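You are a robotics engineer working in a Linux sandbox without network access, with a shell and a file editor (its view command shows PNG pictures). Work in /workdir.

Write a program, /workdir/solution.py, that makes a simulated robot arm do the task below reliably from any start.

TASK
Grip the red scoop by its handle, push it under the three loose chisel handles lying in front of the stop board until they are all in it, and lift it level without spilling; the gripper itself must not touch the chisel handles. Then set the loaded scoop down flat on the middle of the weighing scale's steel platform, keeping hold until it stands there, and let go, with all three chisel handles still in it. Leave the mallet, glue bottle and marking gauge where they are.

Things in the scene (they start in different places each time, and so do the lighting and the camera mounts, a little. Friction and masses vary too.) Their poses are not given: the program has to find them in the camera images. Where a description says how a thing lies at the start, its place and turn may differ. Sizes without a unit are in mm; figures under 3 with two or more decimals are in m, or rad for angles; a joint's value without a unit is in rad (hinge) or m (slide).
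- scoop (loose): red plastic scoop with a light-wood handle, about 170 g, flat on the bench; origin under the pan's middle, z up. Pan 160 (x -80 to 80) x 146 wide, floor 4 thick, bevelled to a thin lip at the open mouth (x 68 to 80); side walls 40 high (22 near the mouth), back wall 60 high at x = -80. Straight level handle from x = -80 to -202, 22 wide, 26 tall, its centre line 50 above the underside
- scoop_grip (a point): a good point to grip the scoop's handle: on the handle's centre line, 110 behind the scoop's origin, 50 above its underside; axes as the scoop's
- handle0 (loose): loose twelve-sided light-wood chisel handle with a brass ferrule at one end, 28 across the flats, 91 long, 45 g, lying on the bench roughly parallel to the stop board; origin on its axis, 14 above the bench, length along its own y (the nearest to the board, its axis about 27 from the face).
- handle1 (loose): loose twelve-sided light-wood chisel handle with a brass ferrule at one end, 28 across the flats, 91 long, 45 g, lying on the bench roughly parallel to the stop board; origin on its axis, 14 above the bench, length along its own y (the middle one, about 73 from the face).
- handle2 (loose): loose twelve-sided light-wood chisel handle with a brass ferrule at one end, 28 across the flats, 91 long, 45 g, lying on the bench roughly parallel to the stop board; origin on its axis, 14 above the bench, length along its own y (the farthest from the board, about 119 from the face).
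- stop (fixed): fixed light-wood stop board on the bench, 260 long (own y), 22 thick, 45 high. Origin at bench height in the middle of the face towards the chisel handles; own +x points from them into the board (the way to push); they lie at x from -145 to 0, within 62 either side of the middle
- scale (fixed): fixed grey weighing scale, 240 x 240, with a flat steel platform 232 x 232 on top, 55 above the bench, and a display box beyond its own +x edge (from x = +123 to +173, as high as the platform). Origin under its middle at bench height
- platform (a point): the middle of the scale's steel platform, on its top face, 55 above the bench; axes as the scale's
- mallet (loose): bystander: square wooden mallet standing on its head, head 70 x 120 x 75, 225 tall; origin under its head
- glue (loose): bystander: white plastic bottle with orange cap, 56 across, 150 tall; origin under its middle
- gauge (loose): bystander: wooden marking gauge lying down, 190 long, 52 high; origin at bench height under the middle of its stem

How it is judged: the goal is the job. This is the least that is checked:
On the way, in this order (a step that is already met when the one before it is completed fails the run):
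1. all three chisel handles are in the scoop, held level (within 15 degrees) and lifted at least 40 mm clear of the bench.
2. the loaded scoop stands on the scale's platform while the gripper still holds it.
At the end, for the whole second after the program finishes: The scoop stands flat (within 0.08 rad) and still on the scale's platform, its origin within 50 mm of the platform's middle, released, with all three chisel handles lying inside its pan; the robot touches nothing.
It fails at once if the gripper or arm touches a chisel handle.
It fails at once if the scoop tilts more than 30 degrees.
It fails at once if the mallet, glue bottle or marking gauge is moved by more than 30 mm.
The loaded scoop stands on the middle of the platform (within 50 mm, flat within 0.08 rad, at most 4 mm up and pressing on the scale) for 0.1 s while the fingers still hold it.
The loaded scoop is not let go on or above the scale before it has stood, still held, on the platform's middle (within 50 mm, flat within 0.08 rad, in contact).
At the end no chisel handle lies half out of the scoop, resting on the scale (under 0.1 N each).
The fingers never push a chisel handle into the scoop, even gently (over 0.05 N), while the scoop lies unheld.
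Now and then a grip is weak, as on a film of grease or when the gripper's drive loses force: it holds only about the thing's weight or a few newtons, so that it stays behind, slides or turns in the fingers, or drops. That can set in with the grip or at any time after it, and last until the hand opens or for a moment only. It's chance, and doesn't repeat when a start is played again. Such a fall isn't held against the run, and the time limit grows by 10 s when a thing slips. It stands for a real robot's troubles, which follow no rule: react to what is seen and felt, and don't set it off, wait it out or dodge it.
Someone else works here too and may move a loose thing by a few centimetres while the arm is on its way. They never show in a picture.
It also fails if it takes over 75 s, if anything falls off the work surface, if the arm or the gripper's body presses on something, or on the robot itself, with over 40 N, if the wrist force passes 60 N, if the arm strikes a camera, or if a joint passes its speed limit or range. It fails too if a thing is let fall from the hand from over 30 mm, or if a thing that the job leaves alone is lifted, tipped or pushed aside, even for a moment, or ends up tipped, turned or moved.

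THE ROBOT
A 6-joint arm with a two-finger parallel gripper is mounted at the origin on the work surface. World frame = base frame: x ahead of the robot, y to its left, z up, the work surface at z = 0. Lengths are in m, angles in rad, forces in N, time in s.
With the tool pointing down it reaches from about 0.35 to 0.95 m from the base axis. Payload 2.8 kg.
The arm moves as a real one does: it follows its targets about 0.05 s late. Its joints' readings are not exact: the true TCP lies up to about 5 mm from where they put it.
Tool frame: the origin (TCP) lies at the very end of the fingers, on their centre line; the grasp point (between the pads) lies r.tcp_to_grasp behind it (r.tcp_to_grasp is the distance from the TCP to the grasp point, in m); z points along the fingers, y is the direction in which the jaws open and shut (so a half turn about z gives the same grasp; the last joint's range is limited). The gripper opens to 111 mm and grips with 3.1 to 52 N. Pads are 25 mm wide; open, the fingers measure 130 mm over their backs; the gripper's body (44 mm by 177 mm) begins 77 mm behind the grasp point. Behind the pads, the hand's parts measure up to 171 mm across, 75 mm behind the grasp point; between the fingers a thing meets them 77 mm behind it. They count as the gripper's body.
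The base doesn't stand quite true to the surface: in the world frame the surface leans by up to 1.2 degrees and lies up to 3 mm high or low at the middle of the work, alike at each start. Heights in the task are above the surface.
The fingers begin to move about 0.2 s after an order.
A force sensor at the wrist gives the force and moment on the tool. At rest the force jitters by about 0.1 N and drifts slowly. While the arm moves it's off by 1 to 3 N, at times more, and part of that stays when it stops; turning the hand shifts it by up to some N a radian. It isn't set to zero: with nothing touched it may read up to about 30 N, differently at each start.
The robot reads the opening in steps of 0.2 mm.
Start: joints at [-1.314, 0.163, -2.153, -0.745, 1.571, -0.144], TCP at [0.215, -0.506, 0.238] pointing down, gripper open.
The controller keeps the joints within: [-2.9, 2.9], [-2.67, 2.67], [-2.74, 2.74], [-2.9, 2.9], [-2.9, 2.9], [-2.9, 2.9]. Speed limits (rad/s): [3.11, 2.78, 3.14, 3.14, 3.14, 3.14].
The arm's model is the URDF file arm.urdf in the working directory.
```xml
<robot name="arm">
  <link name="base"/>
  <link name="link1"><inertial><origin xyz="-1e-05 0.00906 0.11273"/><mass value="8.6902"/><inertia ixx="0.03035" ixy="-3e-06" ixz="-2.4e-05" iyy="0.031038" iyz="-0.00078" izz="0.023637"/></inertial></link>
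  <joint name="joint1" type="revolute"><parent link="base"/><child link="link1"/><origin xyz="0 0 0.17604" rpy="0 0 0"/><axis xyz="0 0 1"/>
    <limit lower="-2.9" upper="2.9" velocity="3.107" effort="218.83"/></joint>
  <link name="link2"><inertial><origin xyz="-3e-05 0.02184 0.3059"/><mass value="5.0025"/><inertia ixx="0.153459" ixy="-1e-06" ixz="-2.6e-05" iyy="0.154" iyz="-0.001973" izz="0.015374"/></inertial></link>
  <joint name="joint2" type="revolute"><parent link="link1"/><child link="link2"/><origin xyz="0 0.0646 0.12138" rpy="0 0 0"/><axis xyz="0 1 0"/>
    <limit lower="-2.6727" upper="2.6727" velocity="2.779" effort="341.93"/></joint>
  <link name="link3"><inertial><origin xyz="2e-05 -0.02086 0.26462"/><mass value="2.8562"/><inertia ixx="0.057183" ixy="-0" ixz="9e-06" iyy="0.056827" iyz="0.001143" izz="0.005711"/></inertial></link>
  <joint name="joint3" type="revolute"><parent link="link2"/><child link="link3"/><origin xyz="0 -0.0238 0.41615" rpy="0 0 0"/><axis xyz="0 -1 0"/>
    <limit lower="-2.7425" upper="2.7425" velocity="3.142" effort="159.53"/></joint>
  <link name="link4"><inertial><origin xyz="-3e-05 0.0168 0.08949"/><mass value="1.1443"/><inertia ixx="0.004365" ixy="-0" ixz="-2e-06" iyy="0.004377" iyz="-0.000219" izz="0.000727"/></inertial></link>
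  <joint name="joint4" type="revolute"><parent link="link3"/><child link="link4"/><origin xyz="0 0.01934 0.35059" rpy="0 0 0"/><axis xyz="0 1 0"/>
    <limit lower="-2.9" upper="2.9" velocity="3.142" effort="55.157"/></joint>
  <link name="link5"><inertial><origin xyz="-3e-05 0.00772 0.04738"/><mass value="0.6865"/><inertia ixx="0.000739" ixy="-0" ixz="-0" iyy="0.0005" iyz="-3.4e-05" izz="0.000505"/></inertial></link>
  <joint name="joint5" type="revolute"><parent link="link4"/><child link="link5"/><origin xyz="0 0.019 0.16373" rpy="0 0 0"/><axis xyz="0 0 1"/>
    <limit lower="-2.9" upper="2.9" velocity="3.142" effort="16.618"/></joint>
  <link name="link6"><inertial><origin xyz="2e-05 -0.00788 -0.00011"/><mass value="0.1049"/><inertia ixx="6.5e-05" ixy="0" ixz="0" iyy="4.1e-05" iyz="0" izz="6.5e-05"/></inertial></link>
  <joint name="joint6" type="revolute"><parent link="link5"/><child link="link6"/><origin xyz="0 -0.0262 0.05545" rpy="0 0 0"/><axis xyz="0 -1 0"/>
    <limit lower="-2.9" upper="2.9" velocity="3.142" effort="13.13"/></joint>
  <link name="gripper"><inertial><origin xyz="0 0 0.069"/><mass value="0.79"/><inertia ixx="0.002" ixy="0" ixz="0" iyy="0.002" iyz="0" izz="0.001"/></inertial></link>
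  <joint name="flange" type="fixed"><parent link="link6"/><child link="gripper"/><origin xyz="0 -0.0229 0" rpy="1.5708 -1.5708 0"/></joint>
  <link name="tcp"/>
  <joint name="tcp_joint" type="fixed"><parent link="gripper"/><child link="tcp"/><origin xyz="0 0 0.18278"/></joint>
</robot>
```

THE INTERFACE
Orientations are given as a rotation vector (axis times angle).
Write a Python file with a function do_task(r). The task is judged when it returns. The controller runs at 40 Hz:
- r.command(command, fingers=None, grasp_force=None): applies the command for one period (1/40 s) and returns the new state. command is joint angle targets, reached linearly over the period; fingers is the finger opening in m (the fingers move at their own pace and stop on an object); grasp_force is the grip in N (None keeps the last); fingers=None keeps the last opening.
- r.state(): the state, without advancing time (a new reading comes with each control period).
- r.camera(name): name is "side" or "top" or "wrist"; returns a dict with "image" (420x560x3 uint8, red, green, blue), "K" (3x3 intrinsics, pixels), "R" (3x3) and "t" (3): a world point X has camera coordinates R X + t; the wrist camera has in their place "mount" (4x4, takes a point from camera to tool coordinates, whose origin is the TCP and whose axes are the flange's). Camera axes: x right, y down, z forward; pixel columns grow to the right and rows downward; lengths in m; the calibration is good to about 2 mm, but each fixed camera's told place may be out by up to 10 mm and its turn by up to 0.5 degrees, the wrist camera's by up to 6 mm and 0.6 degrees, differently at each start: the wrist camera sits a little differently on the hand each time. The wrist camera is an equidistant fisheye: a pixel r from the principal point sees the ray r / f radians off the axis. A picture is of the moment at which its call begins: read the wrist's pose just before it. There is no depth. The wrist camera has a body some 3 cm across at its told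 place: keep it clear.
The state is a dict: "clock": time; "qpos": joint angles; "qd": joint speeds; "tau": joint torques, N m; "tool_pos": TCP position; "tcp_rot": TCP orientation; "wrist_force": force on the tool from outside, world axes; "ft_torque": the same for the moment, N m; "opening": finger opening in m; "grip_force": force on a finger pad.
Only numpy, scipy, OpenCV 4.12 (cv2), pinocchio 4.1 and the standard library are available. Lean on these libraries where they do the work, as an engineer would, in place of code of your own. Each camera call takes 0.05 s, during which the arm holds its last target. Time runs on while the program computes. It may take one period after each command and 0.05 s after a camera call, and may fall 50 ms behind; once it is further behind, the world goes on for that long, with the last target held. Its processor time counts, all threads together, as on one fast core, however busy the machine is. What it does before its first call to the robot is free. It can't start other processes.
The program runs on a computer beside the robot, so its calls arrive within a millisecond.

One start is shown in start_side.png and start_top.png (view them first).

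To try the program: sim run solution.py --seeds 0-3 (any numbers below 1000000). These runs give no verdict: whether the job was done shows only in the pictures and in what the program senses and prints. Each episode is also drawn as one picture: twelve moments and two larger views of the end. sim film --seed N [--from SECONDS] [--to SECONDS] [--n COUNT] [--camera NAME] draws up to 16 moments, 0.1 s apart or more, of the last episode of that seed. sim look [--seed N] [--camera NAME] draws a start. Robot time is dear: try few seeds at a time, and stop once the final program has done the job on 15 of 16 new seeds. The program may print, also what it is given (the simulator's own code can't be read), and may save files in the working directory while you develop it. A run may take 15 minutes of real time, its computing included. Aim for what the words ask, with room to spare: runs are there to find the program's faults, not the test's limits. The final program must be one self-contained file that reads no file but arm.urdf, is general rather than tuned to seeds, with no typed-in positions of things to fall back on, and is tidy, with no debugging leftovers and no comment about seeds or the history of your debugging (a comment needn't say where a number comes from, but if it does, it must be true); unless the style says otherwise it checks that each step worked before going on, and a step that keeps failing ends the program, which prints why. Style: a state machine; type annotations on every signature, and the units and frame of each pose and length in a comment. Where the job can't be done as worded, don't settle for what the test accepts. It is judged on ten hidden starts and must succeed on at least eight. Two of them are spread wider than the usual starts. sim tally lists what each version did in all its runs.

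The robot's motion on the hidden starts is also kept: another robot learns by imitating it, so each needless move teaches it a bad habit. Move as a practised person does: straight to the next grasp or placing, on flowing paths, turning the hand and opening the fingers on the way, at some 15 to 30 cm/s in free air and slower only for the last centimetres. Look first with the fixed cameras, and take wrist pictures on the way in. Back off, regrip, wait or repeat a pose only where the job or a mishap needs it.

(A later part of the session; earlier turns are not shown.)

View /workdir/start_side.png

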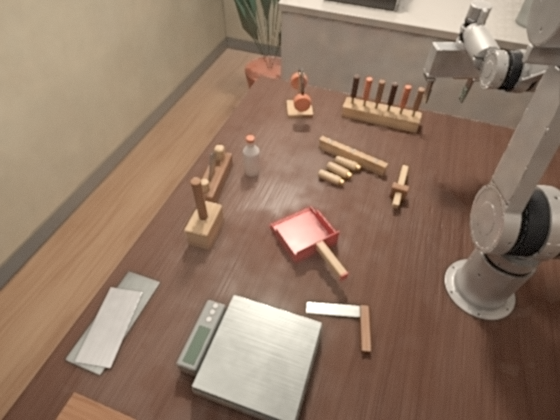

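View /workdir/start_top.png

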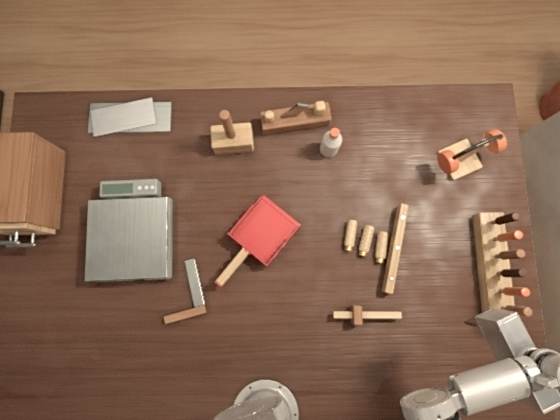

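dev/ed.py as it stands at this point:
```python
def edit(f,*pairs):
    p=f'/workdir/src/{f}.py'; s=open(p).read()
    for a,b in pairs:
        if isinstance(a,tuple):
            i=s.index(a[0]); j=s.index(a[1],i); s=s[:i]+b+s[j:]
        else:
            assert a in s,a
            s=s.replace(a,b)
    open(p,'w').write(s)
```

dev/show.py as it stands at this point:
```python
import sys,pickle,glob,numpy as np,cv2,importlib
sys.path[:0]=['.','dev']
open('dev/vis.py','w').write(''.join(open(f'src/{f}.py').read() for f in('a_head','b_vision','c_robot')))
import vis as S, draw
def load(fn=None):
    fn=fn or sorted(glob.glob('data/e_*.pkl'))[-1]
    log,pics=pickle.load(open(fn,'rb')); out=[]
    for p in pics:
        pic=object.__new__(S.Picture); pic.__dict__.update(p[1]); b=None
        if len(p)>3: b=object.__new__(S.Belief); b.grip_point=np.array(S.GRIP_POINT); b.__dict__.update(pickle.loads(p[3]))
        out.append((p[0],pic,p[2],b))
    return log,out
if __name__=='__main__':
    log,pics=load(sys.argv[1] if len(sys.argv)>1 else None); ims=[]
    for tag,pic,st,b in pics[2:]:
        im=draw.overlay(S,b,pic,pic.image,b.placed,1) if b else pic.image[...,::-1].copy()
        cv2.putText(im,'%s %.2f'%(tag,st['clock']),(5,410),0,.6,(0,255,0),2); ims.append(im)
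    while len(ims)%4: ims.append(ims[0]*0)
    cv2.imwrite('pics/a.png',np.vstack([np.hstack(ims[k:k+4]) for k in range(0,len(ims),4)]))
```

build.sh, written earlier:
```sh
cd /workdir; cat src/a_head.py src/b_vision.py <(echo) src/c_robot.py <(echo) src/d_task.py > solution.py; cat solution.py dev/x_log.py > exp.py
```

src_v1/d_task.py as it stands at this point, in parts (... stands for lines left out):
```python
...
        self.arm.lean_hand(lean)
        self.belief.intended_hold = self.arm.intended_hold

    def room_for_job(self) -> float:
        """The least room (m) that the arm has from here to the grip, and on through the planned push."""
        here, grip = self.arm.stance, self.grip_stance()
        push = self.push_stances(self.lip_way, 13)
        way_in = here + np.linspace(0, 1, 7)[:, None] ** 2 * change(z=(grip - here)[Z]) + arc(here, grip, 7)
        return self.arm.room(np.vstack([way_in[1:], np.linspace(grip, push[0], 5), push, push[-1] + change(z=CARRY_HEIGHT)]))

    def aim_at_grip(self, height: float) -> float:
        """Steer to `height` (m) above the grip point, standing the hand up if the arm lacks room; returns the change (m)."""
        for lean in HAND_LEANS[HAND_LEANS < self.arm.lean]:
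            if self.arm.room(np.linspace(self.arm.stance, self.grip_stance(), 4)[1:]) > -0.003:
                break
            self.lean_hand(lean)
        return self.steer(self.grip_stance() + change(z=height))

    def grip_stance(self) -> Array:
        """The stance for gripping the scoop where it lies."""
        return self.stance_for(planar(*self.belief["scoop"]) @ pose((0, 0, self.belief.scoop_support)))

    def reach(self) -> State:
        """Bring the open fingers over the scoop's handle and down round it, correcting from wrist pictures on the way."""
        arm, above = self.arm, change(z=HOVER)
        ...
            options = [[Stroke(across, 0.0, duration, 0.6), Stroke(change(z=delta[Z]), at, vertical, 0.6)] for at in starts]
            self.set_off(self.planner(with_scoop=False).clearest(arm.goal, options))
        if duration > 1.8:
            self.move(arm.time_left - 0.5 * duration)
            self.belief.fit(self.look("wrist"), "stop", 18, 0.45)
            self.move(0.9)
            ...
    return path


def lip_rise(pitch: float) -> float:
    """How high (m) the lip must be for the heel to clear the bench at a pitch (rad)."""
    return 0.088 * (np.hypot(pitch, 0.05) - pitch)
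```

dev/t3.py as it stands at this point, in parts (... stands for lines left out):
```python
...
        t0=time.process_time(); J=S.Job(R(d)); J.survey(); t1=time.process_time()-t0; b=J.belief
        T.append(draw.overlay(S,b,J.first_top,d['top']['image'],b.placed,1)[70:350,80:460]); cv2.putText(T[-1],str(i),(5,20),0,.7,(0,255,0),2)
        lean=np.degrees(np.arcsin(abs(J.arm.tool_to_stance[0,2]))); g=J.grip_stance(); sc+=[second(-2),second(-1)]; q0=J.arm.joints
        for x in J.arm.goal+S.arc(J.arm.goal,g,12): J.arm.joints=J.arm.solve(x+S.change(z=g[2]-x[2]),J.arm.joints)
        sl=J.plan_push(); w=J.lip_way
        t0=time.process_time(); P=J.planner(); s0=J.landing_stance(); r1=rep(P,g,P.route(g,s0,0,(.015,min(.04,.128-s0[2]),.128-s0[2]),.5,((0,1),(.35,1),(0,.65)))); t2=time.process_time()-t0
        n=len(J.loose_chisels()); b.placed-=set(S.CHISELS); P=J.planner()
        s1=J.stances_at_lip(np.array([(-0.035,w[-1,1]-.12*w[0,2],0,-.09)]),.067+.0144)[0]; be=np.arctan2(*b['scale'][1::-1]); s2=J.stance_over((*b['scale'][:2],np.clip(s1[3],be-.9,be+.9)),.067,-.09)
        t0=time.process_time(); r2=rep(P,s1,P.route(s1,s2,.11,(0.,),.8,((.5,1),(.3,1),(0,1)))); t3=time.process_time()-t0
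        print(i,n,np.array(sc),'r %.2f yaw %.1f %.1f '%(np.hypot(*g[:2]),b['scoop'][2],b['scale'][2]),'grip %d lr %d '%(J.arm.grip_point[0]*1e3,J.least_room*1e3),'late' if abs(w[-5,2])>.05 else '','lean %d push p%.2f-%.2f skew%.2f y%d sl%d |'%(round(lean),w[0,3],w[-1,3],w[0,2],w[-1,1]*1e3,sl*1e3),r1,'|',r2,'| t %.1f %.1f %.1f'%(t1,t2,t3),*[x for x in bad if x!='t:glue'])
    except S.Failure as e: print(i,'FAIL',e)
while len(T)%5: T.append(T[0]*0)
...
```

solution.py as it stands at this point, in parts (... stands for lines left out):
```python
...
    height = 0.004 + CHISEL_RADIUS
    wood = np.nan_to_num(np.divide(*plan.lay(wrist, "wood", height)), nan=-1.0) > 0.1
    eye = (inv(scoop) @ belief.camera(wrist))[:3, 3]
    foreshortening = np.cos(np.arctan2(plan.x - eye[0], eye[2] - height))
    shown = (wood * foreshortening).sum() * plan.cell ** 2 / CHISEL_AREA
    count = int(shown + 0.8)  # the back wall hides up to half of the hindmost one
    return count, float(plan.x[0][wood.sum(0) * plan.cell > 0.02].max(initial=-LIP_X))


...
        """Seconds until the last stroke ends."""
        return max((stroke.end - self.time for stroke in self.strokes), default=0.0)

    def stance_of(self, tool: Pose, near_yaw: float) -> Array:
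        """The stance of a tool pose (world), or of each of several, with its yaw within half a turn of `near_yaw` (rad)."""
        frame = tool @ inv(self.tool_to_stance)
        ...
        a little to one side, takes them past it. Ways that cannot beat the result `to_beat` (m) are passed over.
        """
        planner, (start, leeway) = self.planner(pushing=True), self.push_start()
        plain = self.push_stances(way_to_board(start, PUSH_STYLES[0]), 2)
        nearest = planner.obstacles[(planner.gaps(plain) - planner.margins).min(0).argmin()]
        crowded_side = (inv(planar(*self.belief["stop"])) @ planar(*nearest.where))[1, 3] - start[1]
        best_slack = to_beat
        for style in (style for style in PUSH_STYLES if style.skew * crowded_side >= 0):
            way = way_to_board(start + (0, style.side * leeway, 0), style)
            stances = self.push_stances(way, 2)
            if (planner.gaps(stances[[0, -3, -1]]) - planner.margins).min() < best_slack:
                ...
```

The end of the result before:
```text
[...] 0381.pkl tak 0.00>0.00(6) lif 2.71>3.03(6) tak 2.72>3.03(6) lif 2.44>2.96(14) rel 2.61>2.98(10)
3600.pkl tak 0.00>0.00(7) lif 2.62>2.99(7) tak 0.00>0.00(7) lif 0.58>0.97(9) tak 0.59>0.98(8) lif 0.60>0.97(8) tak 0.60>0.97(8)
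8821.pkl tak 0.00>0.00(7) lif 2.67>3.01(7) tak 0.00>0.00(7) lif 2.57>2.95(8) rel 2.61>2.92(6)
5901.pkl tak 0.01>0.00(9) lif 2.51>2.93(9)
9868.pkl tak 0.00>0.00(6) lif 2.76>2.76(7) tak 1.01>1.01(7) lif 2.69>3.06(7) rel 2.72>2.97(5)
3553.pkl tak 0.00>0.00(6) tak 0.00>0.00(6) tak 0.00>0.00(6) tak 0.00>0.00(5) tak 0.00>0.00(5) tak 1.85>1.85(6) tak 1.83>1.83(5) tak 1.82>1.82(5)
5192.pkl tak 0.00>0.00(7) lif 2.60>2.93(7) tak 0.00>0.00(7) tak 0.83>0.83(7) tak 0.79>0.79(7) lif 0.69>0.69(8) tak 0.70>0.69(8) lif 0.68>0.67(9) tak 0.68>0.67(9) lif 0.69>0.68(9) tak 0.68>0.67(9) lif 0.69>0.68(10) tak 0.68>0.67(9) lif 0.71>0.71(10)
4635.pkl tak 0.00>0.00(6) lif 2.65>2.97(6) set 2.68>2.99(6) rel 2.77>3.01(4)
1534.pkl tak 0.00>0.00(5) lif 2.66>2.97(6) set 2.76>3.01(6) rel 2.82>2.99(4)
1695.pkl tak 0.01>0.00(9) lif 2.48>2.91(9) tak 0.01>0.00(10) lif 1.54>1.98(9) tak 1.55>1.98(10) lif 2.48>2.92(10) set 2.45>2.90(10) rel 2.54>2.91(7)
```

```bash
cd /workdir && cat > /tmp/d.py <<'E'
import sys; sys.path[:0]=['dev','.']
import numpy as np,pickle
import solution as S
np.set_printoptions(precision=0,suppress=True,linewidth=220)
class R:
    tcp_to_grasp=.0115
    def __init__(s,d): s.d=d
    def state(s): return s.d['state']
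    def camera(s,n): return s.d[n]
J=S.Job(R(pickle.load(open('data/s55.pkl','rb'))));J.survey()
for h in S.HOLDS:
    J.intend_hold(*h); P=J.planner(True); st,le=J.push_start()
    print(np.degrees(h[0]),h[1],(P.gaps(J.push_stances(S.way_to_board(st,S.PUSH_STYLES[0]),2))-P.margins).min(0)*1e3,J.plan_push(),J.room_for_job())
print(S.PUSH_STYLES[:3],[s.skew for s in S.PUSH_STYLES[:40]])
E
python /tmp/d.py
```

```text
25.0 0.0 [-40. -17. -37. -27. 164. 148.  96.  99.] -0.028280195511877534 0.0586058620620524
19.0 0.0 [-40. -12. -37. -27. 164. 148. 104.  99.] -0.024357024312019346 0.06417693727094018
12.000000000000002 0.0 [-40. -12. -37. -27. 164. 148. 105.  99.] -0.025467764317989347 0.07436405761303072
4.0 0.0 [-40. -12. -37. -27. 164. 148. 105.  99.] -0.026352926820516584 0.08817625531168193
-5.0 0.0 [-40. -12. -37. -27. 164. 148. 105.  99.] -0.025844870798289774 0.1071200511679024
-13.0 0.0 [-40. -12. -37. -27. 164. 148. 105.  99.] -0.02516759160161018 0.12914445026804838
25.0 0.025 [-40. -17. -37. -27. 164. 148.  81.  99.] -0.022949533268809316 0.04761518637803041
25.0 0.05 [-40. -17. -37. -27. 164. 148.  70.  86.] -0.022949533268809316 0.03718789160734992
33.0 0.025 [-40. -17. -37. -27. 164. 148.  70.  92.] -0.022949533268809316 0.03268368429673679
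33.0 0.05 [-40. -22. -37. -27. 164. 148.  61.  75.] -0.026426270335912702 0.03460466322526241
[PushStyle(pitch=0.04, stays_steep=False, skew=np.float64(0.0), squares_late=False, side=0), PushStyle(pitch=0.04, stays_steep=False, skew=np.float64(0.0), squares_late=False, side=-1), PushStyle(pitch=0.04, stays_steep=False, skew=np.float64(0.0), squares_late=False, side=1)] [np.float64(0.0), np.float64(0.0), np.float64(0.0), np.float64(0.0), np.float64(0.0), np.float64(0.0), np.float64(0.0), np.float64(0.0), np.float64(0.0), np.float64(-0.1), np.float64(0.1), np.float64(0.0), np.float64(0.0), np.float64(-0.1), np.float64(0.1), np.float64(0.0), np.float64(0.0), np.float64(0.0), np.float64(0.0), np.float64(-0.1), np.float64(0.1), np.float64(-0.1), np.float64(0.1), np.float64(0.0), np.float64(-0.1), np.float64(0.1), np.float64(0.0), np.float64(0.0), np.float64(-0.1), np.float64(0.1), np.float64(-0.2), np.float64(0.2), np.float64(-0.1), np.float64(0.1), np.float64(-0.1), np.float64(0.1), np.float64(-0.2), np.float64(0.2), np.float64(-0.1), np.float64(0.1)]
```

```bash
cd /workdir && python - <<'E'
import sys
sys.path.insert(0,'dev')
from ed import edit
edit('d_task',
(('        plain = self.push_stances','            way = way_to_board(start + '),'''        plain = (planner.gaps(self.push_stances(way_to_board(start, PUSH_STYLES[0]), 2)) - planner.margins).min(0)
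        crowded_sides = {np.sign((inv(planar(*self.belief["stop"])) @ planar(*obstacle.where))[1, 3] - start[1])
                         for obstacle, slack in zip(planner.obstacles, plain) if slack < 0}
        best_slack = to_beat
        for style in (style for style in PUSH_STYLES if np.sign(style.skew) in {0, *crowded_sides}):
'''))
edit('b_vision',
('''    foreshortening = np.cos''','''    # What the back wall hides is taken to be like the first strip that shows beyond it.
    hidden_to = -0.073 + (-0.077 - eye[0]) * (0.060 - height) / (eye[2] - 0.060)
    first = min(np.searchsorted(plan.x[0], hidden_to), wood.shape[1] - 1)
    wood[:, :first] = wood[:, [first]]
    foreshortening = np.cos'''),
('''    count = int(shown + 0.8)  # the back wall hides up to half of the hindmost one
    return count, float''','''    return int(shown + 0.6), float'''))
E
bash dev/build.sh;  OMP_NUM_THREADS=1 python dev/t3.py "[55]"; sim run exp.py --seeds 114,55,28,100
```

```text
55 3 [0.68 0.89 0.65 0.05 0.23] r 0.51 yaw -0.7 0.0  grip -135 lr 0  late lean 33 push p0.04-0.04 skew0.40 y-11 sl0 | v0.26 T1.8 rise25 sw0 by18 oth22 room32 | v0.29 T2.7 rise1 sw0 by26 oth12 room102 | t 4.6 0.0 0.0
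seed 114: ran (17.07 s, 0.72 s of it while the program computed)
  peaks (forces smoothed over 0.04 s; joint_speed as a share of its limit): {'wrist_N': 10.61, 'joint_speed': 0.64}
  printed:
    survey@0.0 reach@0.0 grip@3.6 take_stock@4.2 [n=0 front=-0.080 held=[ 0.2 -0.8 -4.2]] line_up@4.2 <lip [-160.1   25.2   -0.2]> push@6.5 <lip [-0.8 10.2 -2.1]> lift@9.0 [n=3 front=0.058 held=[-0.7 -0.4 -3.6]] carry@10.5 set_down@13.4 <on [ 0.7 -0.2 55.2]> settle@14.6 [n=3 front=0.054 held=[  0.1  -1.1 -10.7]] release@14.6 [n=3 front=0.052 held=[  0.2  -1.1 -10.3]] DONE
    /workdir/data/e_1799223948120264459.pkl bench [ 0.001  -0.0076 -0.0024]
    min bystander gap 15 in line_up; lean 25; way [[-0.16, 0.02, -0.3, 0.04], [-0.0, 0.01, 0.0, 0.04]]
seed 55: ran (17.91 s, 2.06 s of it while the program computed)
  peaks (forces smoothed over 0.04 s; joint_speed as a share of its limit): {'wrist_N': 7.31, 'joint_speed': 0.7}; upsets: ['scoop was moved 21 mm at 4.1 s']
  printed:
    survey@0.0 reach@0.0 grip@5.5 take_stock@6.1 [n=0 front=-0.080 held=[0.2 0.7 2.7]] line_up@6.1 <lip [-166.5  -33.1    0.9]> push@8.1 <lip [ -3.1 -11.1   0.1]> lift@10.6 [n=3 front=0.010 held=[-1.6  1.6 20.3]] carry@12.2 set_down@14.4 <on [ 0.1 -0.6 56.8]> settle@15.4 [n=3 front=0.012 held=[-0.8  2.1 16. ]] release@15.4 [n=3 front=0.010 held=[-0.7  2.1 16.8]] DONE
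    /workdir/data/e_1799223946812335203.pkl bench [ 0.0036 -0.0061  0.0042]
    min bystander gap 13 in lift; lean 33; way [[-0.17, -0.03, 0.4, 0.04], [-0.0, -0.01, 0.0, 0.04]]
seed 28: ran (18.15 s, 0.85 s of it while the program computed)
  peaks (forces smoothed over 0.04 s; joint_speed as a share of its limit): {'wrist_N': 6.56, 'joint_speed': 0.33}
  printed:
    survey@0.0 reach@0.0 grip@4.4 take_stock@5.0 [n=0 front=-0.080 held=[ 0.9 -0.6 -7.9]] line_up@5.0 <lip [-157.4  -41.    -0.4]> push@7.3 <lip [ -0.9 -10.6  -1.6]> lift@9.9 [n=3 front=0.054 held=[ -2.1   0.4 -10.9]] carry@11.4 set_down@14.6 <on [ 0.9  0.2 56.7]> settle@15.7 [n=3 front=0.052 held=[  0.5   0.1 -15.3]] release@15.7 [n=3 front=0.050 held=[  0.7   0.2 -14.5]] DONE
    /workdir/data/e_1799223957806258920.pkl bench [ 0.0025 -0.0088 -0.006 ]
    min bystander gap 13 in lift; lean 25; way [[-0.16, -0.04, 0.5, 0.04], [-0.0, -0.01, 0.0, 0.04]]
seed 100: ran (5.5 s, 2.0 s of it while the program computed)
  peaks (forces smoothed over 0.04 s; joint_speed as a share of its limit): {'wrist_N': 3.84, 'joint_speed': 0.45}
  printed:
    survey@0.0 reach@0.0 Stopped: the hand's path leaves the arm's reach
    /workdir/data/e_1799223912427110754.pkl bench [-0.0011 -0.0095 -0.0011]
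seed 28 drawn, picture: /workdir/pics/film_134_28.png
seed 55 drawn, picture: /workdir/pics/film_134_55.png
seed 100 drawn, picture: /workdir/pics/film_134_100.png
seed 114 drawn, picture: /workdir/pics/film_134_114.png
4 run
```

```bash
cd /workdir && python - <<'E'
import cv2,numpy as np
cv2.imwrite('pics/b.png',np.vstack([cv2.imread(f'pics/film_134_{s}.png')[675:] for s in (114,55,28,100)]))
E
python - <<'E'
import sys; sys.path.insert(0,'/workdir/dev')
import os; os.chdir('/workdir')
import show,numpy as np
np.set_printoptions(precision=3,suppress=True,linewidth=200)
log,p=show.load('/workdir/data/e_1799223912427110754.pkl')
for l in log[::8]+log[-3:]: print(round(l[1]['clock'],2),np.array(l[1]['qpos']),l[2])
E
```

View /workdir/pics/b.png

```text
2.12 [-1.314  0.163 -2.154 -0.744  1.571 -0.144] [ 0.214 -0.506  0.249 -1.17   0.578  0.   ]
2.33 [-1.306  0.16  -2.159 -0.75   1.571 -0.14 ] [ 0.221 -0.502  0.249 -1.164  0.572  0.   ]
2.52 [-1.254  0.148 -2.194 -0.796  1.573 -0.11 ] [ 0.251 -0.48   0.249 -1.137  0.544 -0.   ]
2.73 [-1.154  0.129 -2.258 -0.884  1.574 -0.051] [ 0.296 -0.441  0.249 -1.093  0.499 -0.001]
2.92 [-1.037  0.112 -2.328 -0.985  1.569  0.018] [ 0.339 -0.395  0.249 -1.045  0.45  -0.001]
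3.12 [-0.917  0.102 -2.394 -1.09   1.556  0.089] [ 0.375 -0.345  0.249 -0.998  0.401 -0.002]
3.33 [-0.793  0.099 -2.456 -1.195  1.535  0.163] [ 0.404 -0.292  0.249 -0.95   0.353 -0.002]
3.52 [-0.666  0.105 -2.514 -1.302  1.507  0.238] [ 0.426 -0.238  0.249 -0.903  0.304 -0.003]
3.77 [-0.503  0.132 -2.582 -1.449  1.46   0.335] [ 0.445 -0.168  0.245 -0.844  0.243 -0.003]
3.98 [-0.364  0.224 -2.645 -1.637  1.414  0.414] [ 0.452 -0.113  0.227 -0.796  0.195 -0.004]
4.17 [-0.223  0.399 -2.704 -1.902  1.36   0.495] [ 0.452 -0.058  0.2   -0.749  0.146 -0.005]
4.15 [-0.241  0.373 -2.698 -1.867  1.367  0.485] [ 0.453 -0.065  0.204 -0.755  0.152 -0.004]
4.17 [-0.223  0.399 -2.704 -1.902  1.36   0.495] [ 0.452 -0.058  0.2   -0.749  0.146 -0.005]
4.2 [-0.205  0.425 -2.71  -1.937  1.352  0.505] [ 0.452 -0.051  0.197 -0.743  0.14  -0.005]
```

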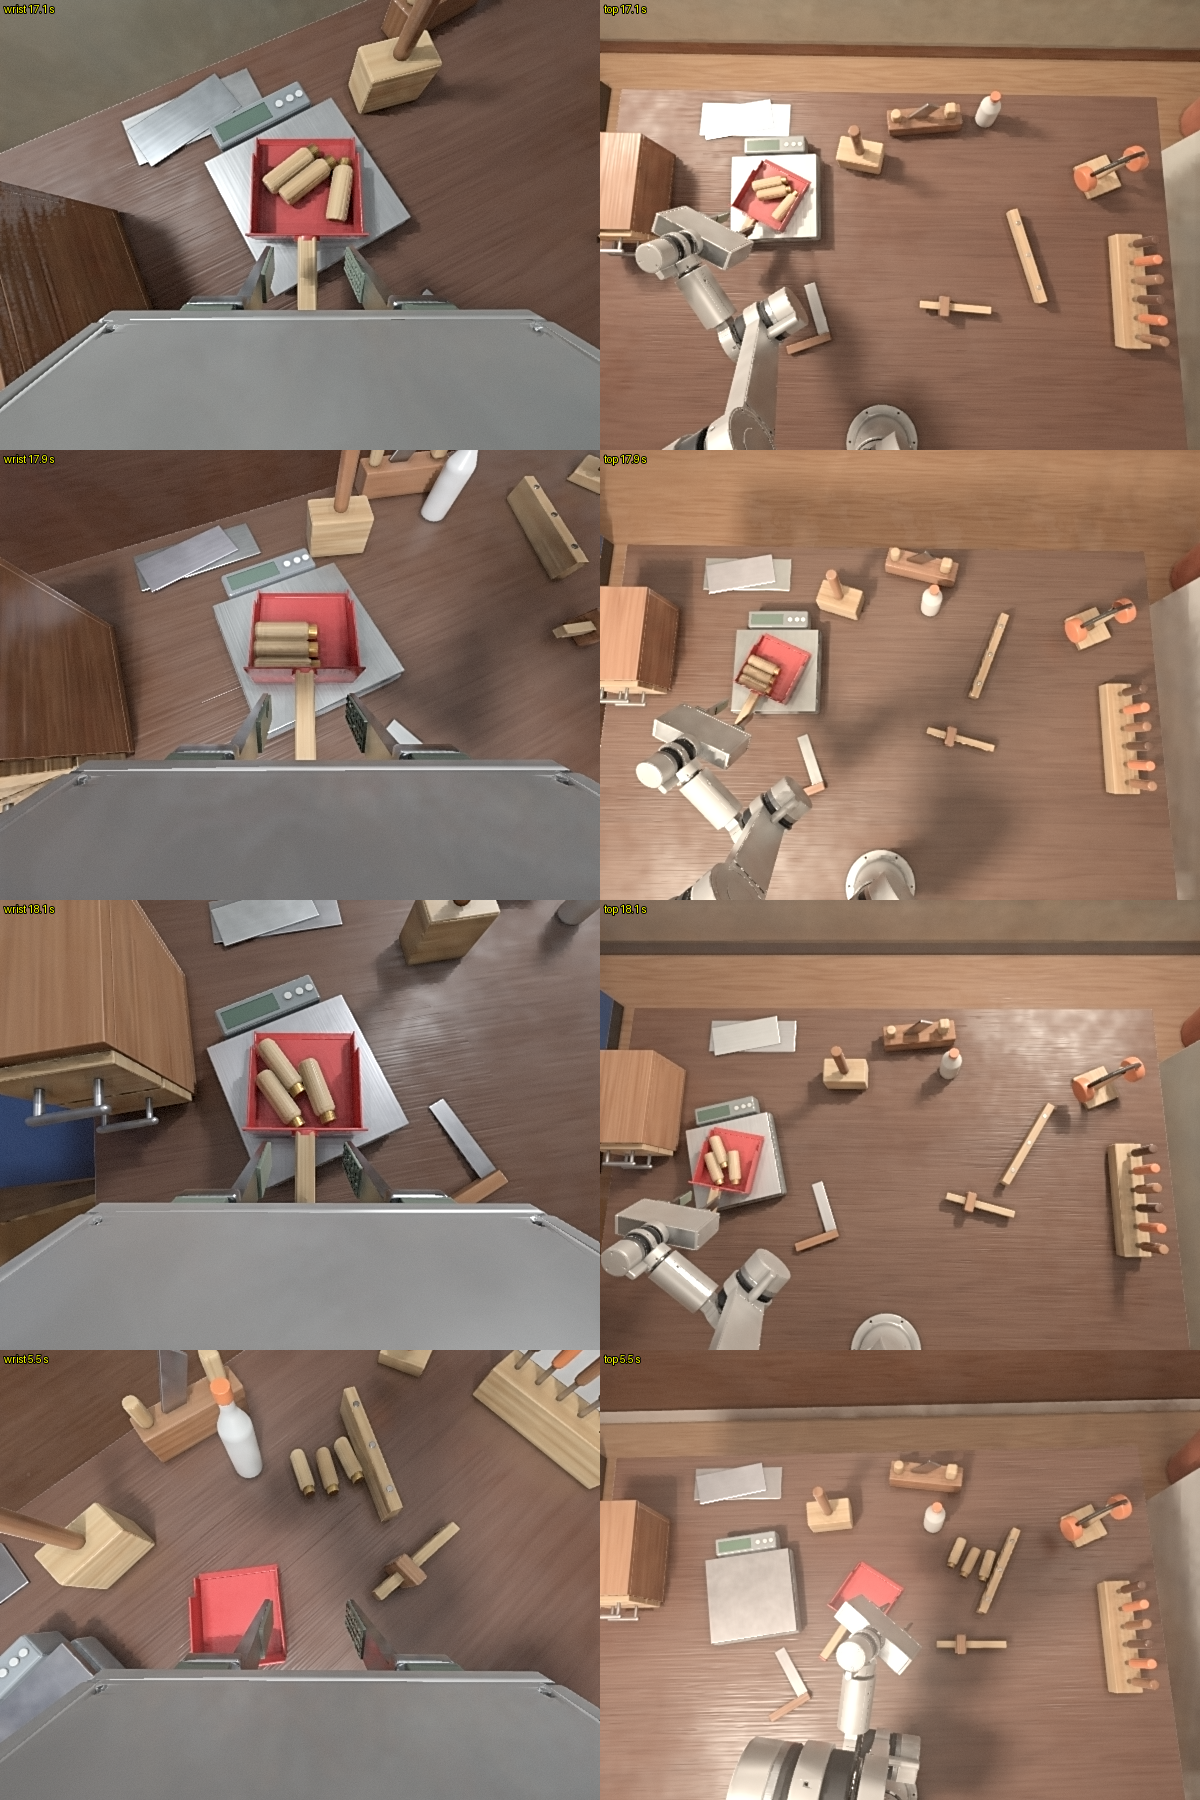

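```bash
cd /workdir && python - <<'E'
import sys
sys.path.insert(0,'dev')
from ed import edit
edit('c_robot',
('''    def stance_of(self''','''    def course(self, count: int) -> Array:
        """The stances at `count` evenly spaced moments from now until the last stroke ends."""
        times = self.time + np.linspace(0, self.time_left, count)
        return self.base + sum((stroke.at(times) for stroke in self.strokes), np.zeros((count, 6)))

    def stance_of(self'''))
edit('d_task',
(('    def room_for_job','    def grip_stance'),'''    def room_for_job(self) -> float:
        """The least room (m) that the arm has as it grips, and on through the planned push."""
        grip, push = self.grip_stance(), self.push_stances(self.lip_way, 13)
        return self.arm.room(np.vstack([(self.arm.stance + grip) / 2 * (1.1, 1.1, 1, 1, 1, 1), grip + change(z=HOVER),
                                        np.linspace(grip, push[0], 5), push, push[-1] + change(z=CARRY_HEIGHT)]))

    def aim_at_grip(self, height: float) -> float:
        """Steer to `height` (m) above the grip point, standing the hand up if the arm lacks room; returns the change (m)."""
        arm = self.arm
        for lean in HAND_LEANS[HAND_LEANS < arm.lean]:
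            grip = self.grip_stance()
            course = arm.course(7) + np.outer(np.linspace(0, 1, 7), grip + change(z=height) - arm.goal)
            if arm.room(np.vstack([course[1:], grip])) > self.least_room - 0.004:
                break
            self.intend_hold(lean, GRIP_POINT[0] - arm.grip_point[0])
        return self.steer(self.grip_stance() + change(z=height))

'''),
(('    def reach(self)','''            self.move(arm.time_left - 0.5 * duration)'''),'''    def way_in(self, goal: Array) -> list[Stroke]:
        """Strokes (from time 0) that swing the empty hand to a stance, wide enough of the base for the elbow."""
        start = self.arm.goal
        delta, planner = goal - start, self.planner(with_scoop=False)
        vertical = travel_time(delta[Z], 0.14, 0.6)
        for bulge in (0.0, 0.03, 0.06, 0.1):
            across = arc(start, goal, bulge)
            duration = max(travel_time(path_length(across), REACH_SPEED, 0.6), travel_time(delta[YAW], TURN_SPEED, 0.4))
            if delta[Z] > 0.005:
                return [Stroke(across, vertical, duration, 0.6), Stroke(change(z=delta[Z]), 0.0, vertical)]
            # Come down on the way, but later if something tall stands near it.
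            times = [max(duration + lag - vertical, 0.0) for lag in (0.15, 0.45, 0.75, 1.1)]
            strokes = planner.clearest(start, [[Stroke(across, 0.0, duration, 0.6), Stroke(change(z=delta[Z]), time, vertical, 0.6)]
                                               for time in times])
            if self.arm.room(stances_along(start, strokes, 20)) > self.least_room - 0.001:
                break
        return strokes

    def reach(self) -> State:
        """Bring the open fingers over the scoop's handle and down round it, correcting from wrist pictures on the way."""
        arm, above = self.arm, change(z=HOVER)
        arm.opening = OPENING
        strokes = self.way_in(self.grip_stance() + above)
        self.set_off(strokes)
        if strokes[0].duration > 1.8:
'''),
('arm.time_left - 0.5 * duration','arm.time_left - 0.5 * strokes[0].duration'),
(('def arc(','def lip_rise'),'''def arc(start: Array, goal: Array, bulge: float) -> Array:
    """Changes of stance, all but the height, that swing round the robot's base and `bulge` (m) wider half way."""
    shares = np.linspace(0, 1, 41)
    path = np.outer(shares, (goal - start) * [1, 1, 0, 1, 1, 1])
    first, last = complex(*start[:2]), complex(*goal[:2])
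    spiral = first * (last / first) ** shares
    spiral *= 1 + 4 * bulge * shares * (1 - shares) / np.abs(spiral)
    path[:, X], path[:, Y] = (spiral - first).real, (spiral - first).imag
    return path


'''))
s=open('src/d_task.py').read()
s=s.replace('''        return self.arm.room(np.vstack([(self.arm.stance + grip) / 2 * (1.1, 1.1, 1, 1, 1, 1), grip + change(z=HOVER),
                                        np.linspace(grip, push[0], 5), push, push[-1] + change(z=CARRY_HEIGHT)]))''',
'''        return self.arm.room([grip + change(z=HOVER), *np.linspace(grip, push[0], 5), *push, push[-1] + change(z=CARRY_HEIGHT)])''')
s=s.replace('''            strokes = planner.clearest(start, [[Stroke(across, 0.0, duration, 0.6), Stroke(change(z=delta[Z]), time, vertical, 0.6)]
                                               for time in times])
''','''            options = [[Stroke(across, 0.0, duration, 0.6), Stroke(change(z=delta[Z]), at, vertical, 0.6)] for at in times]
            strokes = planner.clearest(start, options)
''')
open('src/d_task.py','w').write(s)
s=open('dev/t3.py').read()
s=s.replace("for x in J.arm.goal+S.arc(J.arm.goal,g,12): J.arm.joints=J.arm.solve(x+S.change(z=g[2]-x[2]),J.arm.joints)",
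"wi=J.way_in(g+S.change(z=.045)); W=S.stances_along(J.arm.goal,wi,60); wr=J.arm.room(W); bu=np.linalg.norm((wi[0].path-S.arc(J.arm.goal,g,0))[20,:2])\n        for x in [*W,g]: J.arm.joints=J.arm.solve(x,J.arm.joints)")
s=s.replace("'grip %d lr","'in%d/%d'%(wr*1e3,bu*1e3),'grip %d lr").replace("np.array(sc),","")
open('dev/t3.py','w').write(s)
E
bash dev/build.sh;  OMP_NUM_THREADS=1 python dev/t3.py "[*range(72),100,114]"
```

```text
0 3 r 0.55 yaw -0.7 0.2  in65/0 grip -110 lr 0   lean 25 push p0.04-0.04 skew0.20 y-7 sl4 | v0.31 T1.6 rise25 sw50 by25 oth15 room51 | v0.32 T3.3 rise0 sw0 by28 oth12 room82 | t 1.3 0.1 0.0
1 3 r 0.47 yaw -0.8 0.4  in13/0 grip -110 lr 0   lean 25 push p0.04-0.04 skew0.00 y0 sl6 | v0.14 T0.9 rise25 sw0 by56 oth13 room25 | v0.26 T2.7 rise0 sw79 by19 oth11 room27 | t 0.7 0.0 0.1 s:scoop
2 3 r 0.59 yaw -0.9 0.3  in104/0 grip -110 lr 0   lean 25 push p0.04-0.04 skew0.00 y6 sl12 | v0.20 T1.7 rise26 sw0 by26 oth13 room71 | v0.32 T2.9 rise0 sw0 by25 oth11 room68 | t 0.7 0.0 0.0
3 3 r 0.51 yaw -0.8 0.1  in43/0 grip -110 lr 0   lean 25 push p0.04-0.04 skew0.00 y-2 sl49 | v0.11 T1.4 rise25 sw25 by102 oth10 room56 | v0.29 T2.9 rise0 sw0 by88 oth11 room59 | t 0.7 0.0 0.0
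4 3 r 0.51 yaw -0.5 0.1  in31/0 grip -110 lr 0   lean 25 push p0.20-0.04 skew0.10 y4 sl4 | v0.20 T2.0 rise81 sw0 by18 oth13 room40 | v0.30 T3.0 rise0 sw50 by40 oth12 room93 | t 0.8 0.1 0.2
5 3 r 0.46 yaw -1.0 0.0  in15/0 grip -110 lr 0   lean 25 push p0.04-0.04 skew0.00 y5 sl29 | v0.26 T1.7 rise23 sw0 by43 oth9 room24 | v0.28 T2.7 rise1 sw0 by28 oth12 room127 | t 0.7 0.0 0.0
6 3 r 0.56 yaw -0.7 0.2  in74/0 grip -110 lr 0   lean 25 push p0.04-0.04 skew0.00 y3 sl53 | v0.19 T1.5 rise26 sw25 by38 oth13 room57 | v0.27 T3.0 rise0 sw0 by34 oth11 room125 | t 0.7 0.0 0.0 s:scoop s:glue
7 3 r 0.60 yaw -0.2 0.0  in81/0 grip -110 lr 0   lean 25 push p0.04-0.04 skew0.10 y-10 sl0 | v0.22 T2.4 rise25 sw0 by27 oth14 room36 | v0.31 T3.5 rise0 sw50 by26 oth11 room107 | t 0.7 0.0 0.1
8 3 r 0.44 yaw -0.5 0.1  in6/0 grip -110 lr 0   lean 4 push p0.04-0.04 skew0.00 y-3 sl40 | v0.10 T1.6 rise25 sw25 by74 oth13 room8 | v0.26 T2.8 rise0 sw0 by77 oth11 room29 | t 0.8 0.0 0.0 s:gauge
9 3 r 0.58 yaw -0.4 0.4  in83/0 grip -110 lr 0   lean 25 push p0.04-0.04 skew0.00 y4 sl7 | v0.15 T1.7 rise25 sw25 by21 oth8 room44 | v0.27 T2.7 rise2 sw25 by21 oth12 room127 | t 1.0 0.1 0.0
10 3 r 0.46 yaw -0.3 0.4  in-2/100 grip -110 lr 0   lean 25 push p0.04-0.04 skew0.00 y2 sl25 | v0.26 T2.2 rise25 sw0 by38 oth12 room9 | v0.29 T3.0 rise0 sw0 by39 oth11 room118 | t 0.9 0.0 0.0
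11 3 r 0.60 yaw -0.5 0.2  in85/0 grip -110 lr 0   lean 25 push p0.10-0.04 skew0.00 y3 sl1 | v0.23 T1.8 rise60 sw0 by103 oth12 room40 | v0.27 T2.7 rise0 sw0 by121 oth11 room50 | t 0.7 0.1 0.0 s:scoop
12 3 r 0.51 yaw -0.8 0.4  in55/0 grip -110 lr 0   lean 25 push p0.04-0.04 skew0.00 y1 sl57 | v0.17 T1.2 rise25 sw0 by102 oth12 room65 | v0.26 T2.9 rise0 sw0 by80 oth12 room94 | t 0.8 0.0 0.0 s:glue
13 3 r 0.58 yaw -0.6 0.2  in90/0 grip -110 lr 0   lean 25 push p0.04-0.04 skew0.00 y5 sl12 | v0.20 T1.8 rise25 sw50 by25 oth13 room50 | v0.31 T3.0 rise0 sw0 by26 oth11 room125 | t 0.7 0.1 0.0
14 3 r 0.63 yaw -0.7 0.2  in118/0 grip -110 lr 0   lean 25 push p0.04-0.04 skew0.00 y4 sl36 | v0.28 T2.1 rise26 sw24 by32 oth13 room49 | v0.26 T3.7 rise0 sw0 by59 oth11 room57 | t 0.8 0.0 0.0 s:mallet
15 3 r 0.52 yaw -0.2 0.4  in33/0 grip -110 lr 0   lean 25 push p0.04-0.04 skew0.00 y1 sl20 | v0.11 T1.9 rise25 sw25 by27 oth8 room39 | v0.30 T2.8 rise0 sw0 by75 oth11 room86 | t 0.8 0.1 0.0
16 3 r 0.45 yaw -0.8 0.2  in-3/0 grip -110 lr -3   lean 12 push p0.10-0.04 skew0.00 y-10 sl1 | v0.30 T1.8 rise36 sw24 by14 oth8 room2 | v0.28 T3.3 rise0 sw24 by26 oth12 room100 | t 0.8 0.0 0.1
17 3 r 0.49 yaw -0.9 0.2  in34/0 grip -110 lr 0   lean 25 push p0.04-0.04 skew0.00 y1 sl57 | v0.26 T1.5 rise25 sw0 by72 oth13 room45 | v0.28 T3.4 rise0 sw0 by77 oth12 room125 | t 0.8 0.0 0.0
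18 3 r 0.63 yaw -0.5 0.0  in96/0 grip -110 lr 0   lean 25 push p0.04-0.04 skew0.00 y2 sl12 | v0.26 T2.5 rise27 sw0 by31 oth13 room51 | v0.33 T3.7 rise0 sw0 by66 oth11 room100 | t 0.7 0.0 0.0 s:glue
19 3 r 0.60 yaw -0.3 0.2  in80/0 grip -110 lr 0   lean 25 push p0.04-0.04 skew0.00 y-9 sl14 | v0.19 T2.1 rise26 sw50 by33 oth13 room35 | v0.35 T3.6 rise0 sw0 by51 oth11 room81 | t 0.8 0.1 0.0 s:glue
20 3 r 0.49 yaw -0.9 0.1  in27/0 grip -110 lr 0   lean 25 push p0.04-0.04 skew0.00 y-5 sl30 | v0.12 T1.5 rise25 sw0 by28 oth13 room39 | v0.26 T3.4 rise0 sw0 by46 oth11 room85 | t 0.8 0.0 0.0
21 3 r 0.52 yaw -0.7 0.0  in46/0 grip -110 lr 0   lean 25 push p0.04-0.04 skew0.00 y3 sl52 | v0.17 T1.7 rise25 sw0 by55 oth11 room59 | v0.33 T3.3 rise1 sw0 by74 oth12 room70 | t 0.8 0.0 0.0
22 3 r 0.52 yaw -0.3 0.2  in74/0 grip -110 lr 0   lean 4 push p0.04-0.04 skew0.00 y4 sl44 | v0.22 T1.4 rise25 sw25 by57 oth13 room1 | v0.26 T3.0 rise2 sw0 by60 oth12 room37 | t 0.8 0.0 0.0
23 3 r 0.55 yaw -0.4 0.3  in62/0 grip -110 lr 0   lean 25 push p0.04-0.04 skew0.00 y3 sl25 | v0.15 T2.1 rise50 sw0 by39 oth12 room41 | v0.35 T3.1 rise0 sw0 by86 oth12 room30 | t 0.7 0.1 0.0 s:glue
24 3 r 0.42 yaw -0.9 0.2  in-18/100 grip -135 lr -16  late lean 33 push p0.15-0.15 skew0.30 y-9 sl-6 | v0.26 T1.6 rise49 sw0 by12 oth10 room-10 | v0.28 T2.8 rise0 sw0 by28 oth12 room98 | t 3.1 0.0 0.0
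25 3 r 0.61 yaw -0.7 0.2  in97/0 grip -110 lr 0   lean 25 push p0.04-0.04 skew0.00 y-1 sl18 | v0.10 T1.7 rise25 sw25 by29 oth12 room52 | v0.31 T3.3 rise0 sw0 by32 oth11 room120 | t 1.4 0.1 0.0
26 3 r 0.41 yaw -0.3 0.4  in12/0 grip -110 lr 0   lean 5 push p0.04-0.04 skew0.00 y-1 sl21 | v0.22 T1.9 rise25 sw0 by44 oth12 room9 | v0.28 T3.1 rise0 sw0 by27 oth12 room168 | t 1.3 0.0 0.0
27 3 r 0.50 yaw -0.6 0.1  in33/0 grip -110 lr 0   lean 25 push p0.04-0.04 skew0.00 y-6 sl0 | v0.11 T1.3 rise25 sw25 by95 oth8 room35 | v0.26 T2.6 rise0 sw0 by93 oth11 room80 | t 1.2 0.1 0.0
28 3 r 0.54 yaw -1.0 0.3  in88/0 grip -110 lr 0  late lean 25 push p0.04-0.04 skew0.50 y-12 sl0 | v0.26 T1.8 rise26 sw0 by41 oth14 room99 | v0.29 T3.5 rise0 sw0 by37 oth12 room90 | t 1.5 0.0 0.0
29 3 r 0.59 yaw -0.2 0.1  in81/0 grip -110 lr 0   lean 25 push p0.04-0.04 skew0.00 y0 sl49 | v0.18 T2.0 rise50 sw0 by30 oth13 room36 | v0.26 T3.1 rise0 sw25 by38 oth11 room103 | t 0.7 0.1 0.0 s:glue
30 3 r 0.48 yaw -0.3 0.4  in2/0 grip -110 lr 0   lean 25 push p0.04-0.04 skew0.00 y3 sl60 | v0.18 T1.9 rise27 sw0 by49 oth13 room22 | v0.30 T3.8 rise0 sw0 by58 oth11 room94 | t 0.7 0.0 0.0
31 3 r 0.43 yaw -0.3 0.2  in0/0 grip -110 lr 0   lean 4 push p0.04-0.04 skew0.00 y-5 sl32 | v0.20 T1.8 rise26 sw0 by51 oth10 room1 | v0.28 T3.4 rise0 sw0 by56 oth11 room165 | t 0.8 0.0 0.0
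32 3 r 0.43 yaw -0.8 0.2  in-1/0 grip -110 lr -1   lean 12 push p0.04-0.04 skew0.00 y6 sl71 | v0.26 T1.6 rise25 sw0 by81 oth13 room1 | v0.26 T3.2 rise0 sw0 by36 oth12 room101 | t 0.8 0.0 0.0
33 3 r 0.61 yaw -0.6 0.1  in102/0 grip -110 lr 0  late lean 25 push p0.04-0.04 skew0.20 y-17 sl1 | v0.26 T1.9 rise25 sw0 by29 oth19 room57 | v0.31 T3.7 rise1 sw0 by32 oth12 room111 | t 1.4 0.0 0.0
34 3 r 0.56 yaw -0.3 0.3  in62/0 grip -110 lr 0   lean 25 push p0.04-0.04 skew0.00 y3 sl37 | v0.15 T2.1 rise49 sw0 by42 oth12 room36 | v0.29 T3.1 rise0 sw0 by54 oth11 room84 | t 0.7 0.1 0.0 s:glue
35 3 r 0.60 yaw -0.9 0.1  in114/0 grip -110 lr 0   lean 25 push p0.04-0.04 skew0.00 y0 sl32 | v0.21 T1.2 rise25 sw0 by63 oth8 room77 | v0.27 T2.7 rise0 sw0 by76 oth11 room46 | t 0.7 0.0 0.0
36 3 r 0.48 yaw -0.4 0.2  in5/0 grip -110 lr 0   lean 25 push p0.04-0.04 skew0.00 y2 sl26 | v0.25 T2.2 rise25 sw0 by41 oth12 room22 | v0.27 T3.3 rise0 sw50 by37 oth11 room122 | t 0.8 0.0 0.1
37 3 r 0.57 yaw -0.7 0.4  in92/0 grip -110 lr 0   lean 25 push p0.04-0.04 skew0.00 y-4 sl95 | v0.10 T1.6 rise25 sw0 by38 oth12 room67 | v0.28 T3.1 rise0 sw0 by131 oth11 room123 | t 0.7 0.0 0.0
38 3 r 0.45 yaw -0.3 0.1  in-3/0 grip -110 lr -2   lean 12 push p0.04-0.04 skew0.00 y-2 sl23 | v0.10 T1.6 rise25 sw25 by62 oth11 room3 | v0.26 T2.7 rise0 sw0 by65 oth11 room43 | t 0.7 0.1 0.0
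39 3 r 0.43 yaw -0.9 0.2  in2/0 grip -110 lr 0   lean 4 push p0.04-0.04 skew0.00 y0 sl8 | v0.28 T1.9 rise23 sw24 by22 oth12 room3 | v0.29 T3.4 rise0 sw80 by32 oth12 room169 | t 1.1 0.0 0.1 s:mallet
40 3 r 0.43 yaw -0.9 0.2  in0/0 grip -110 lr 0   lean 12 push p0.10-0.04 skew0.00 y0 sl3 | v0.26 T1.5 rise36 sw0 by79 oth11 room3 | v0.27 T2.6 rise0 sw0 by60 oth12 room132 | t 0.8 0.0 0.0
41 3 r 0.53 yaw -0.9 0.1  in64/0 grip -110 lr 0  late lean 25 push p0.04-0.04 skew-0.20 y15 sl15 | v0.26 T1.5 rise27 sw0 by28 oth19 room37 | v0.26 T3.7 rise0 sw0 by40 oth12 room22 | t 1.1 0.0 0.0
42 3 r 0.57 yaw -0.5 0.4  in78/0 grip -110 lr 0   lean 25 push p0.04-0.04 skew0.00 y5 sl6 | v0.13 T1.5 rise25 sw25 by26 oth9 room45 | v0.26 T2.7 rise0 sw25 by21 oth11 room124 | t 1.5 0.1 0.0 s:glue
43 3 r 0.56 yaw -0.6 0.4  in79/0 grip -110 lr 0   lean 25 push p0.04-0.04 skew0.00 y13 sl11 | v0.26 T2.1 rise27 sw0 by25 oth14 room35 | v0.26 T4.0 rise0 sw0 by46 oth11 room48 | t 1.4 0.0 0.0 s:scoop
44 3 r 0.62 yaw -0.8 0.2  in109/0 grip -110 lr 0   lean 25 push p0.04-0.04 skew0.00 y7 sl43 | v0.26 T1.4 rise25 sw0 by29 oth13 room63 | v0.26 T3.4 rise0 sw0 by59 oth11 room74 | t 0.8 0.0 0.0
45 3 r 0.65 yaw -1.0 0.0  in114/0 grip -110 lr 0   lean 25 push p0.04-0.04 skew0.00 y4 sl17 | v0.26 T1.7 rise50 sw0 by40 oth12 room46 | v0.26 T2.6 rise0 sw0 by74 oth12 room55 | t 0.7 0.1 0.0
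46 3 r 0.47 yaw -0.7 0.1  in18/0 grip -110 lr 0   lean 25 push p0.04-0.04 skew0.00 y-11 sl6 | v0.26 T2.0 rise26 sw0 by34 oth13 room30 | v0.31 T3.3 rise0 sw0 by41 oth11 room112 | t 0.9 0.0 0.0
47 3 r 0.58 yaw -0.8 0.0  in94/0 grip -110 lr 0   lean 25 push p0.04-0.04 skew0.00 y1 sl28 | v0.19 T1.4 rise26 sw0 by29 oth13 room71 | v0.31 T3.0 rise0 sw0 by41 oth11 room94 | t 0.7 0.0 0.0
48 3 r 0.53 yaw -0.8 0.2  in64/0 grip -110 lr 0   lean 25 push p0.04-0.04 skew0.00 y1 sl24 | v0.26 T2.0 rise26 sw0 by42 oth13 room73 | v0.32 T3.8 rise0 sw0 by25 oth12 room92 | t 0.9 0.0 0.0
49 3 r 0.62 yaw -1.0 0.0  in129/0 grip -110 lr 0   lean 25 push p0.04-0.04 skew0.00 y-2 sl50 | v0.14 T1.4 rise25 sw0 by52 oth13 room88 | v0.27 T3.0 rise0 sw0 by100 oth12 room106 | t 0.8 0.0 0.0
50 3 r 0.45 yaw -0.5 0.0  in0/99 grip -110 lr 0   lean 25 push p0.04-0.04 skew0.00 y-1 sl68 | v0.23 T1.4 rise27 sw0 by65 oth13 room9 | v0.26 T3.4 rise0 sw0 by83 oth11 room76 | t 0.8 0.0 0.0
51 3 r 0.45 yaw -0.5 0.0  in-1/0 grip -110 lr -1   lean 12 push p0.04-0.04 skew0.00 y0 sl27 | v0.26 T1.6 rise25 sw0 by40 oth13 room4 | v0.30 T3.3 rise0 sw0 by54 oth12 room118 | t 0.8 0.0 0.0
52 3 r 0.48 yaw -0.9 0.3  in33/0 grip -110 lr 0   lean 25 push p0.04-0.04 skew0.00 y0 sl38 | v0.26 T1.4 rise27 sw0 by51 oth13 room43 | v0.31 T3.4 rise0 sw0 by72 oth11 room120 | t 0.7 0.0 0.0 s:glue
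53 3 r 0.50 yaw -0.4 0.3  in27/0 grip -110 lr 0   lean 25 push p0.04-0.04 skew0.00 y4 sl25 | v0.26 T1.6 rise27 sw0 by39 oth13 room37 | v0.26 T3.6 rise0 sw0 by41 oth11 room57 | t 0.9 0.0 0.0 s:glue
54 3 r 0.59 yaw -0.5 0.0  in85/0 grip -110 lr 0   lean 25 push p0.04-0.04 skew0.00 y4 sl21 | v0.26 T2.2 rise26 sw0 by41 oth13 room40 | v0.27 T3.5 rise0 sw0 by36 oth11 room113 | t 0.9 0.0 0.0
55 3 r 0.51 yaw -0.7 0.0  in36/0 grip -135 lr 0  late lean 33 push p0.04-0.04 skew0.40 y-11 sl0 | v0.26 T1.8 rise25 sw0 by18 oth22 room32 | v0.29 T2.7 rise1 sw0 by26 oth12 room102 | t 6.2 0.0 0.0
56 3 r 0.55 yaw -0.4 0.1  in59/0 grip -110 lr 0   lean 25 push p0.04-0.04 skew0.00 y-8 sl52 | v0.10 T1.7 rise25 sw0 by46 oth14 room42 | v0.28 T3.0 rise0 sw0 by65 oth11 room67 | t 0.7 0.0 0.0
57 3 r 0.47 yaw -0.6 0.2  in6/0 grip -110 lr 0   lean 25 push p0.10-0.04 skew0.00 y2 sl1 | v0.25 T2.0 rise36 sw0 by42 oth10 room16 | v0.31 T2.8 rise0 sw79 by29 oth12 room123 | t 0.7 0.0 0.2
58 3 r 0.61 yaw -0.8 0.0  in101/0 grip -110 lr 0   lean 25 push p0.04-0.04 skew0.00 y2 sl96 | v0.26 T1.8 rise48 sw0 by48 oth12 room41 | v0.26 T2.9 rise0 sw0 by128 oth11 room26 | t 0.7 0.1 0.0
59 3 r 0.55 yaw -0.7 0.3  in68/0 grip -110 lr 0   lean 25 push p0.04-0.04 skew0.00 y2 sl52 | v0.12 T1.5 rise25 sw25 by52 oth13 room51 | v0.28 T3.5 rise0 sw0 by55 oth11 room124 | t 0.8 0.0 0.0
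60 3 r 0.52 yaw -0.9 0.2  in45/0 grip -110 lr 0   lean 25 push p0.04-0.04 skew0.00 y15 sl6 | v0.12 T1.5 rise26 sw0 by36 oth12 room56 | v0.28 T3.4 rise0 sw0 by43 oth11 room120 | t 0.7 0.0 0.0 s:glue
61 3 r 0.45 yaw -1.0 0.3  in0/0 grip -110 lr 0   lean 25 push p0.04-0.04 skew0.00 y9 sl67 | v0.26 T1.3 rise25 sw0 by80 oth13 room9 | v0.26 T3.2 rise0 sw0 by75 oth12 room63 | t 0.8 0.0 0.0
62 3 r 0.57 yaw -0.5 0.0  in76/0 grip -110 lr 0   lean 25 push p0.04-0.04 skew0.00 y3 sl67 | v0.15 T1.9 rise49 sw0 by71 oth12 room41 | v0.29 T3.1 rise0 sw0 by113 oth11 room106 | t 0.7 0.1 0.0
63 3 r 0.58 yaw -0.7 0.2  in83/0 grip -110 lr 0   lean 25 push p0.04-0.04 skew0.00 y2 sl33 | v0.10 T1.8 rise25 sw25 by26 oth11 room45 | v0.33 T3.6 rise2 sw0 by54 oth12 room90 | t 0.7 0.1 0.0
64 3 r 0.44 yaw -0.5 0.0  in9/0 grip -110 lr 0   lean 4 push p0.04-0.04 skew0.00 y-10 sl70 | v0.26 T1.5 rise25 sw0 by88 oth13 room11 | v0.26 T3.5 rise0 sw0 by76 oth11 room122 | t 0.8 0.0 0.0
65 3 r 0.48 yaw -0.7 0.2  in12/0 grip -110 lr 0   lean 25 push p0.04-0.04 skew0.00 y-4 sl48 | v0.15 T2.0 rise50 sw0 by89 oth13 room22 | v0.31 T3.3 rise0 sw0 by100 oth11 room86 | t 0.7 0.1 0.0
66 3 r 0.59 yaw -0.8 0.0  in95/0 grip -110 lr 0   lean 25 push p0.04-0.04 skew0.00 y10 sl65 | v0.26 T1.6 rise48 sw0 by24 oth11 room35 | v0.26 T3.2 rise0 sw0 by83 oth11 room31 | t 0.8 0.1 0.0 s:scoop s:glue
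67 3 r 0.57 yaw -0.7 0.3  in84/0 grip -110 lr 0   lean 25 push p0.04-0.04 skew0.00 y5 sl0 | v0.26 T1.4 rise25 sw0 by13 oth13 room26 | v0.26 T3.1 rise0 sw0 by22 oth11 room31 | t 0.9 0.0 0.0
68 3 r 0.48 yaw -0.3 0.1  in3/0 grip -110 lr 0   lean 25 push p0.04-0.04 skew0.00 y0 sl33 | v0.19 T1.8 rise26 sw0 by52 oth7 room22 | v0.26 T2.8 rise0 sw25 by36 oth11 room114 | t 1.0 0.0 0.0
69 3 r 0.55 yaw -0.9 0.3  in73/0 grip -110 lr 0   lean 25 push p0.04-0.04 skew0.00 y7 sl11 | v0.21 T1.3 rise25 sw0 by25 oth14 room64 | v0.27 T3.8 rise0 sw0 by29 oth11 room82 | t 0.8 0.0 0.0 s:scoop s:glue
70 3 r 0.51 yaw -0.9 0.1  in45/0 grip -110 lr 0   lean 25 push p0.04-0.04 skew0.00 y-5 sl85 | v0.15 T1.5 rise50 sw0 by102 oth12 room51 | v0.28 T3.3 rise0 sw0 by127 oth11 room51 | t 0.8 0.1 0.0 s:stop
71 3 r 0.44 yaw -0.9 0.2  in5/0 grip -110 lr 0   lean 4 push p0.04-0.04 skew0.00 y-3 sl10 | v0.20 T1.6 rise25 sw24 by54 oth10 room7 | v0.28 T3.1 rise0 sw0 by47 oth12 room88 | t 1.1 0.1 0.0
100 3 r 0.43 yaw -0.6 0.1  in-13/100 grip -135 lr -9  late lean 33 push p0.20-0.20 skew0.40 y-16 sl-4 | v0.26 T1.9 rise60 sw0 by10 oth21 room-7 | v0.29 T3.0 rise0 sw0 by25 oth12 room98 | t 6.7 0.0 0.0
114 3 r 0.61 yaw -0.7 0.1  in92/0 grip -110 lr 0  late lean 25 push p0.04-0.04 skew-0.30 y9 sl1 | v0.27 T1.5 rise26 sw25 by14 oth9 room44 | v0.24 T3.1 rise0 sw0 by27 oth11 room19 | t 1.4 0.1 0.0
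```

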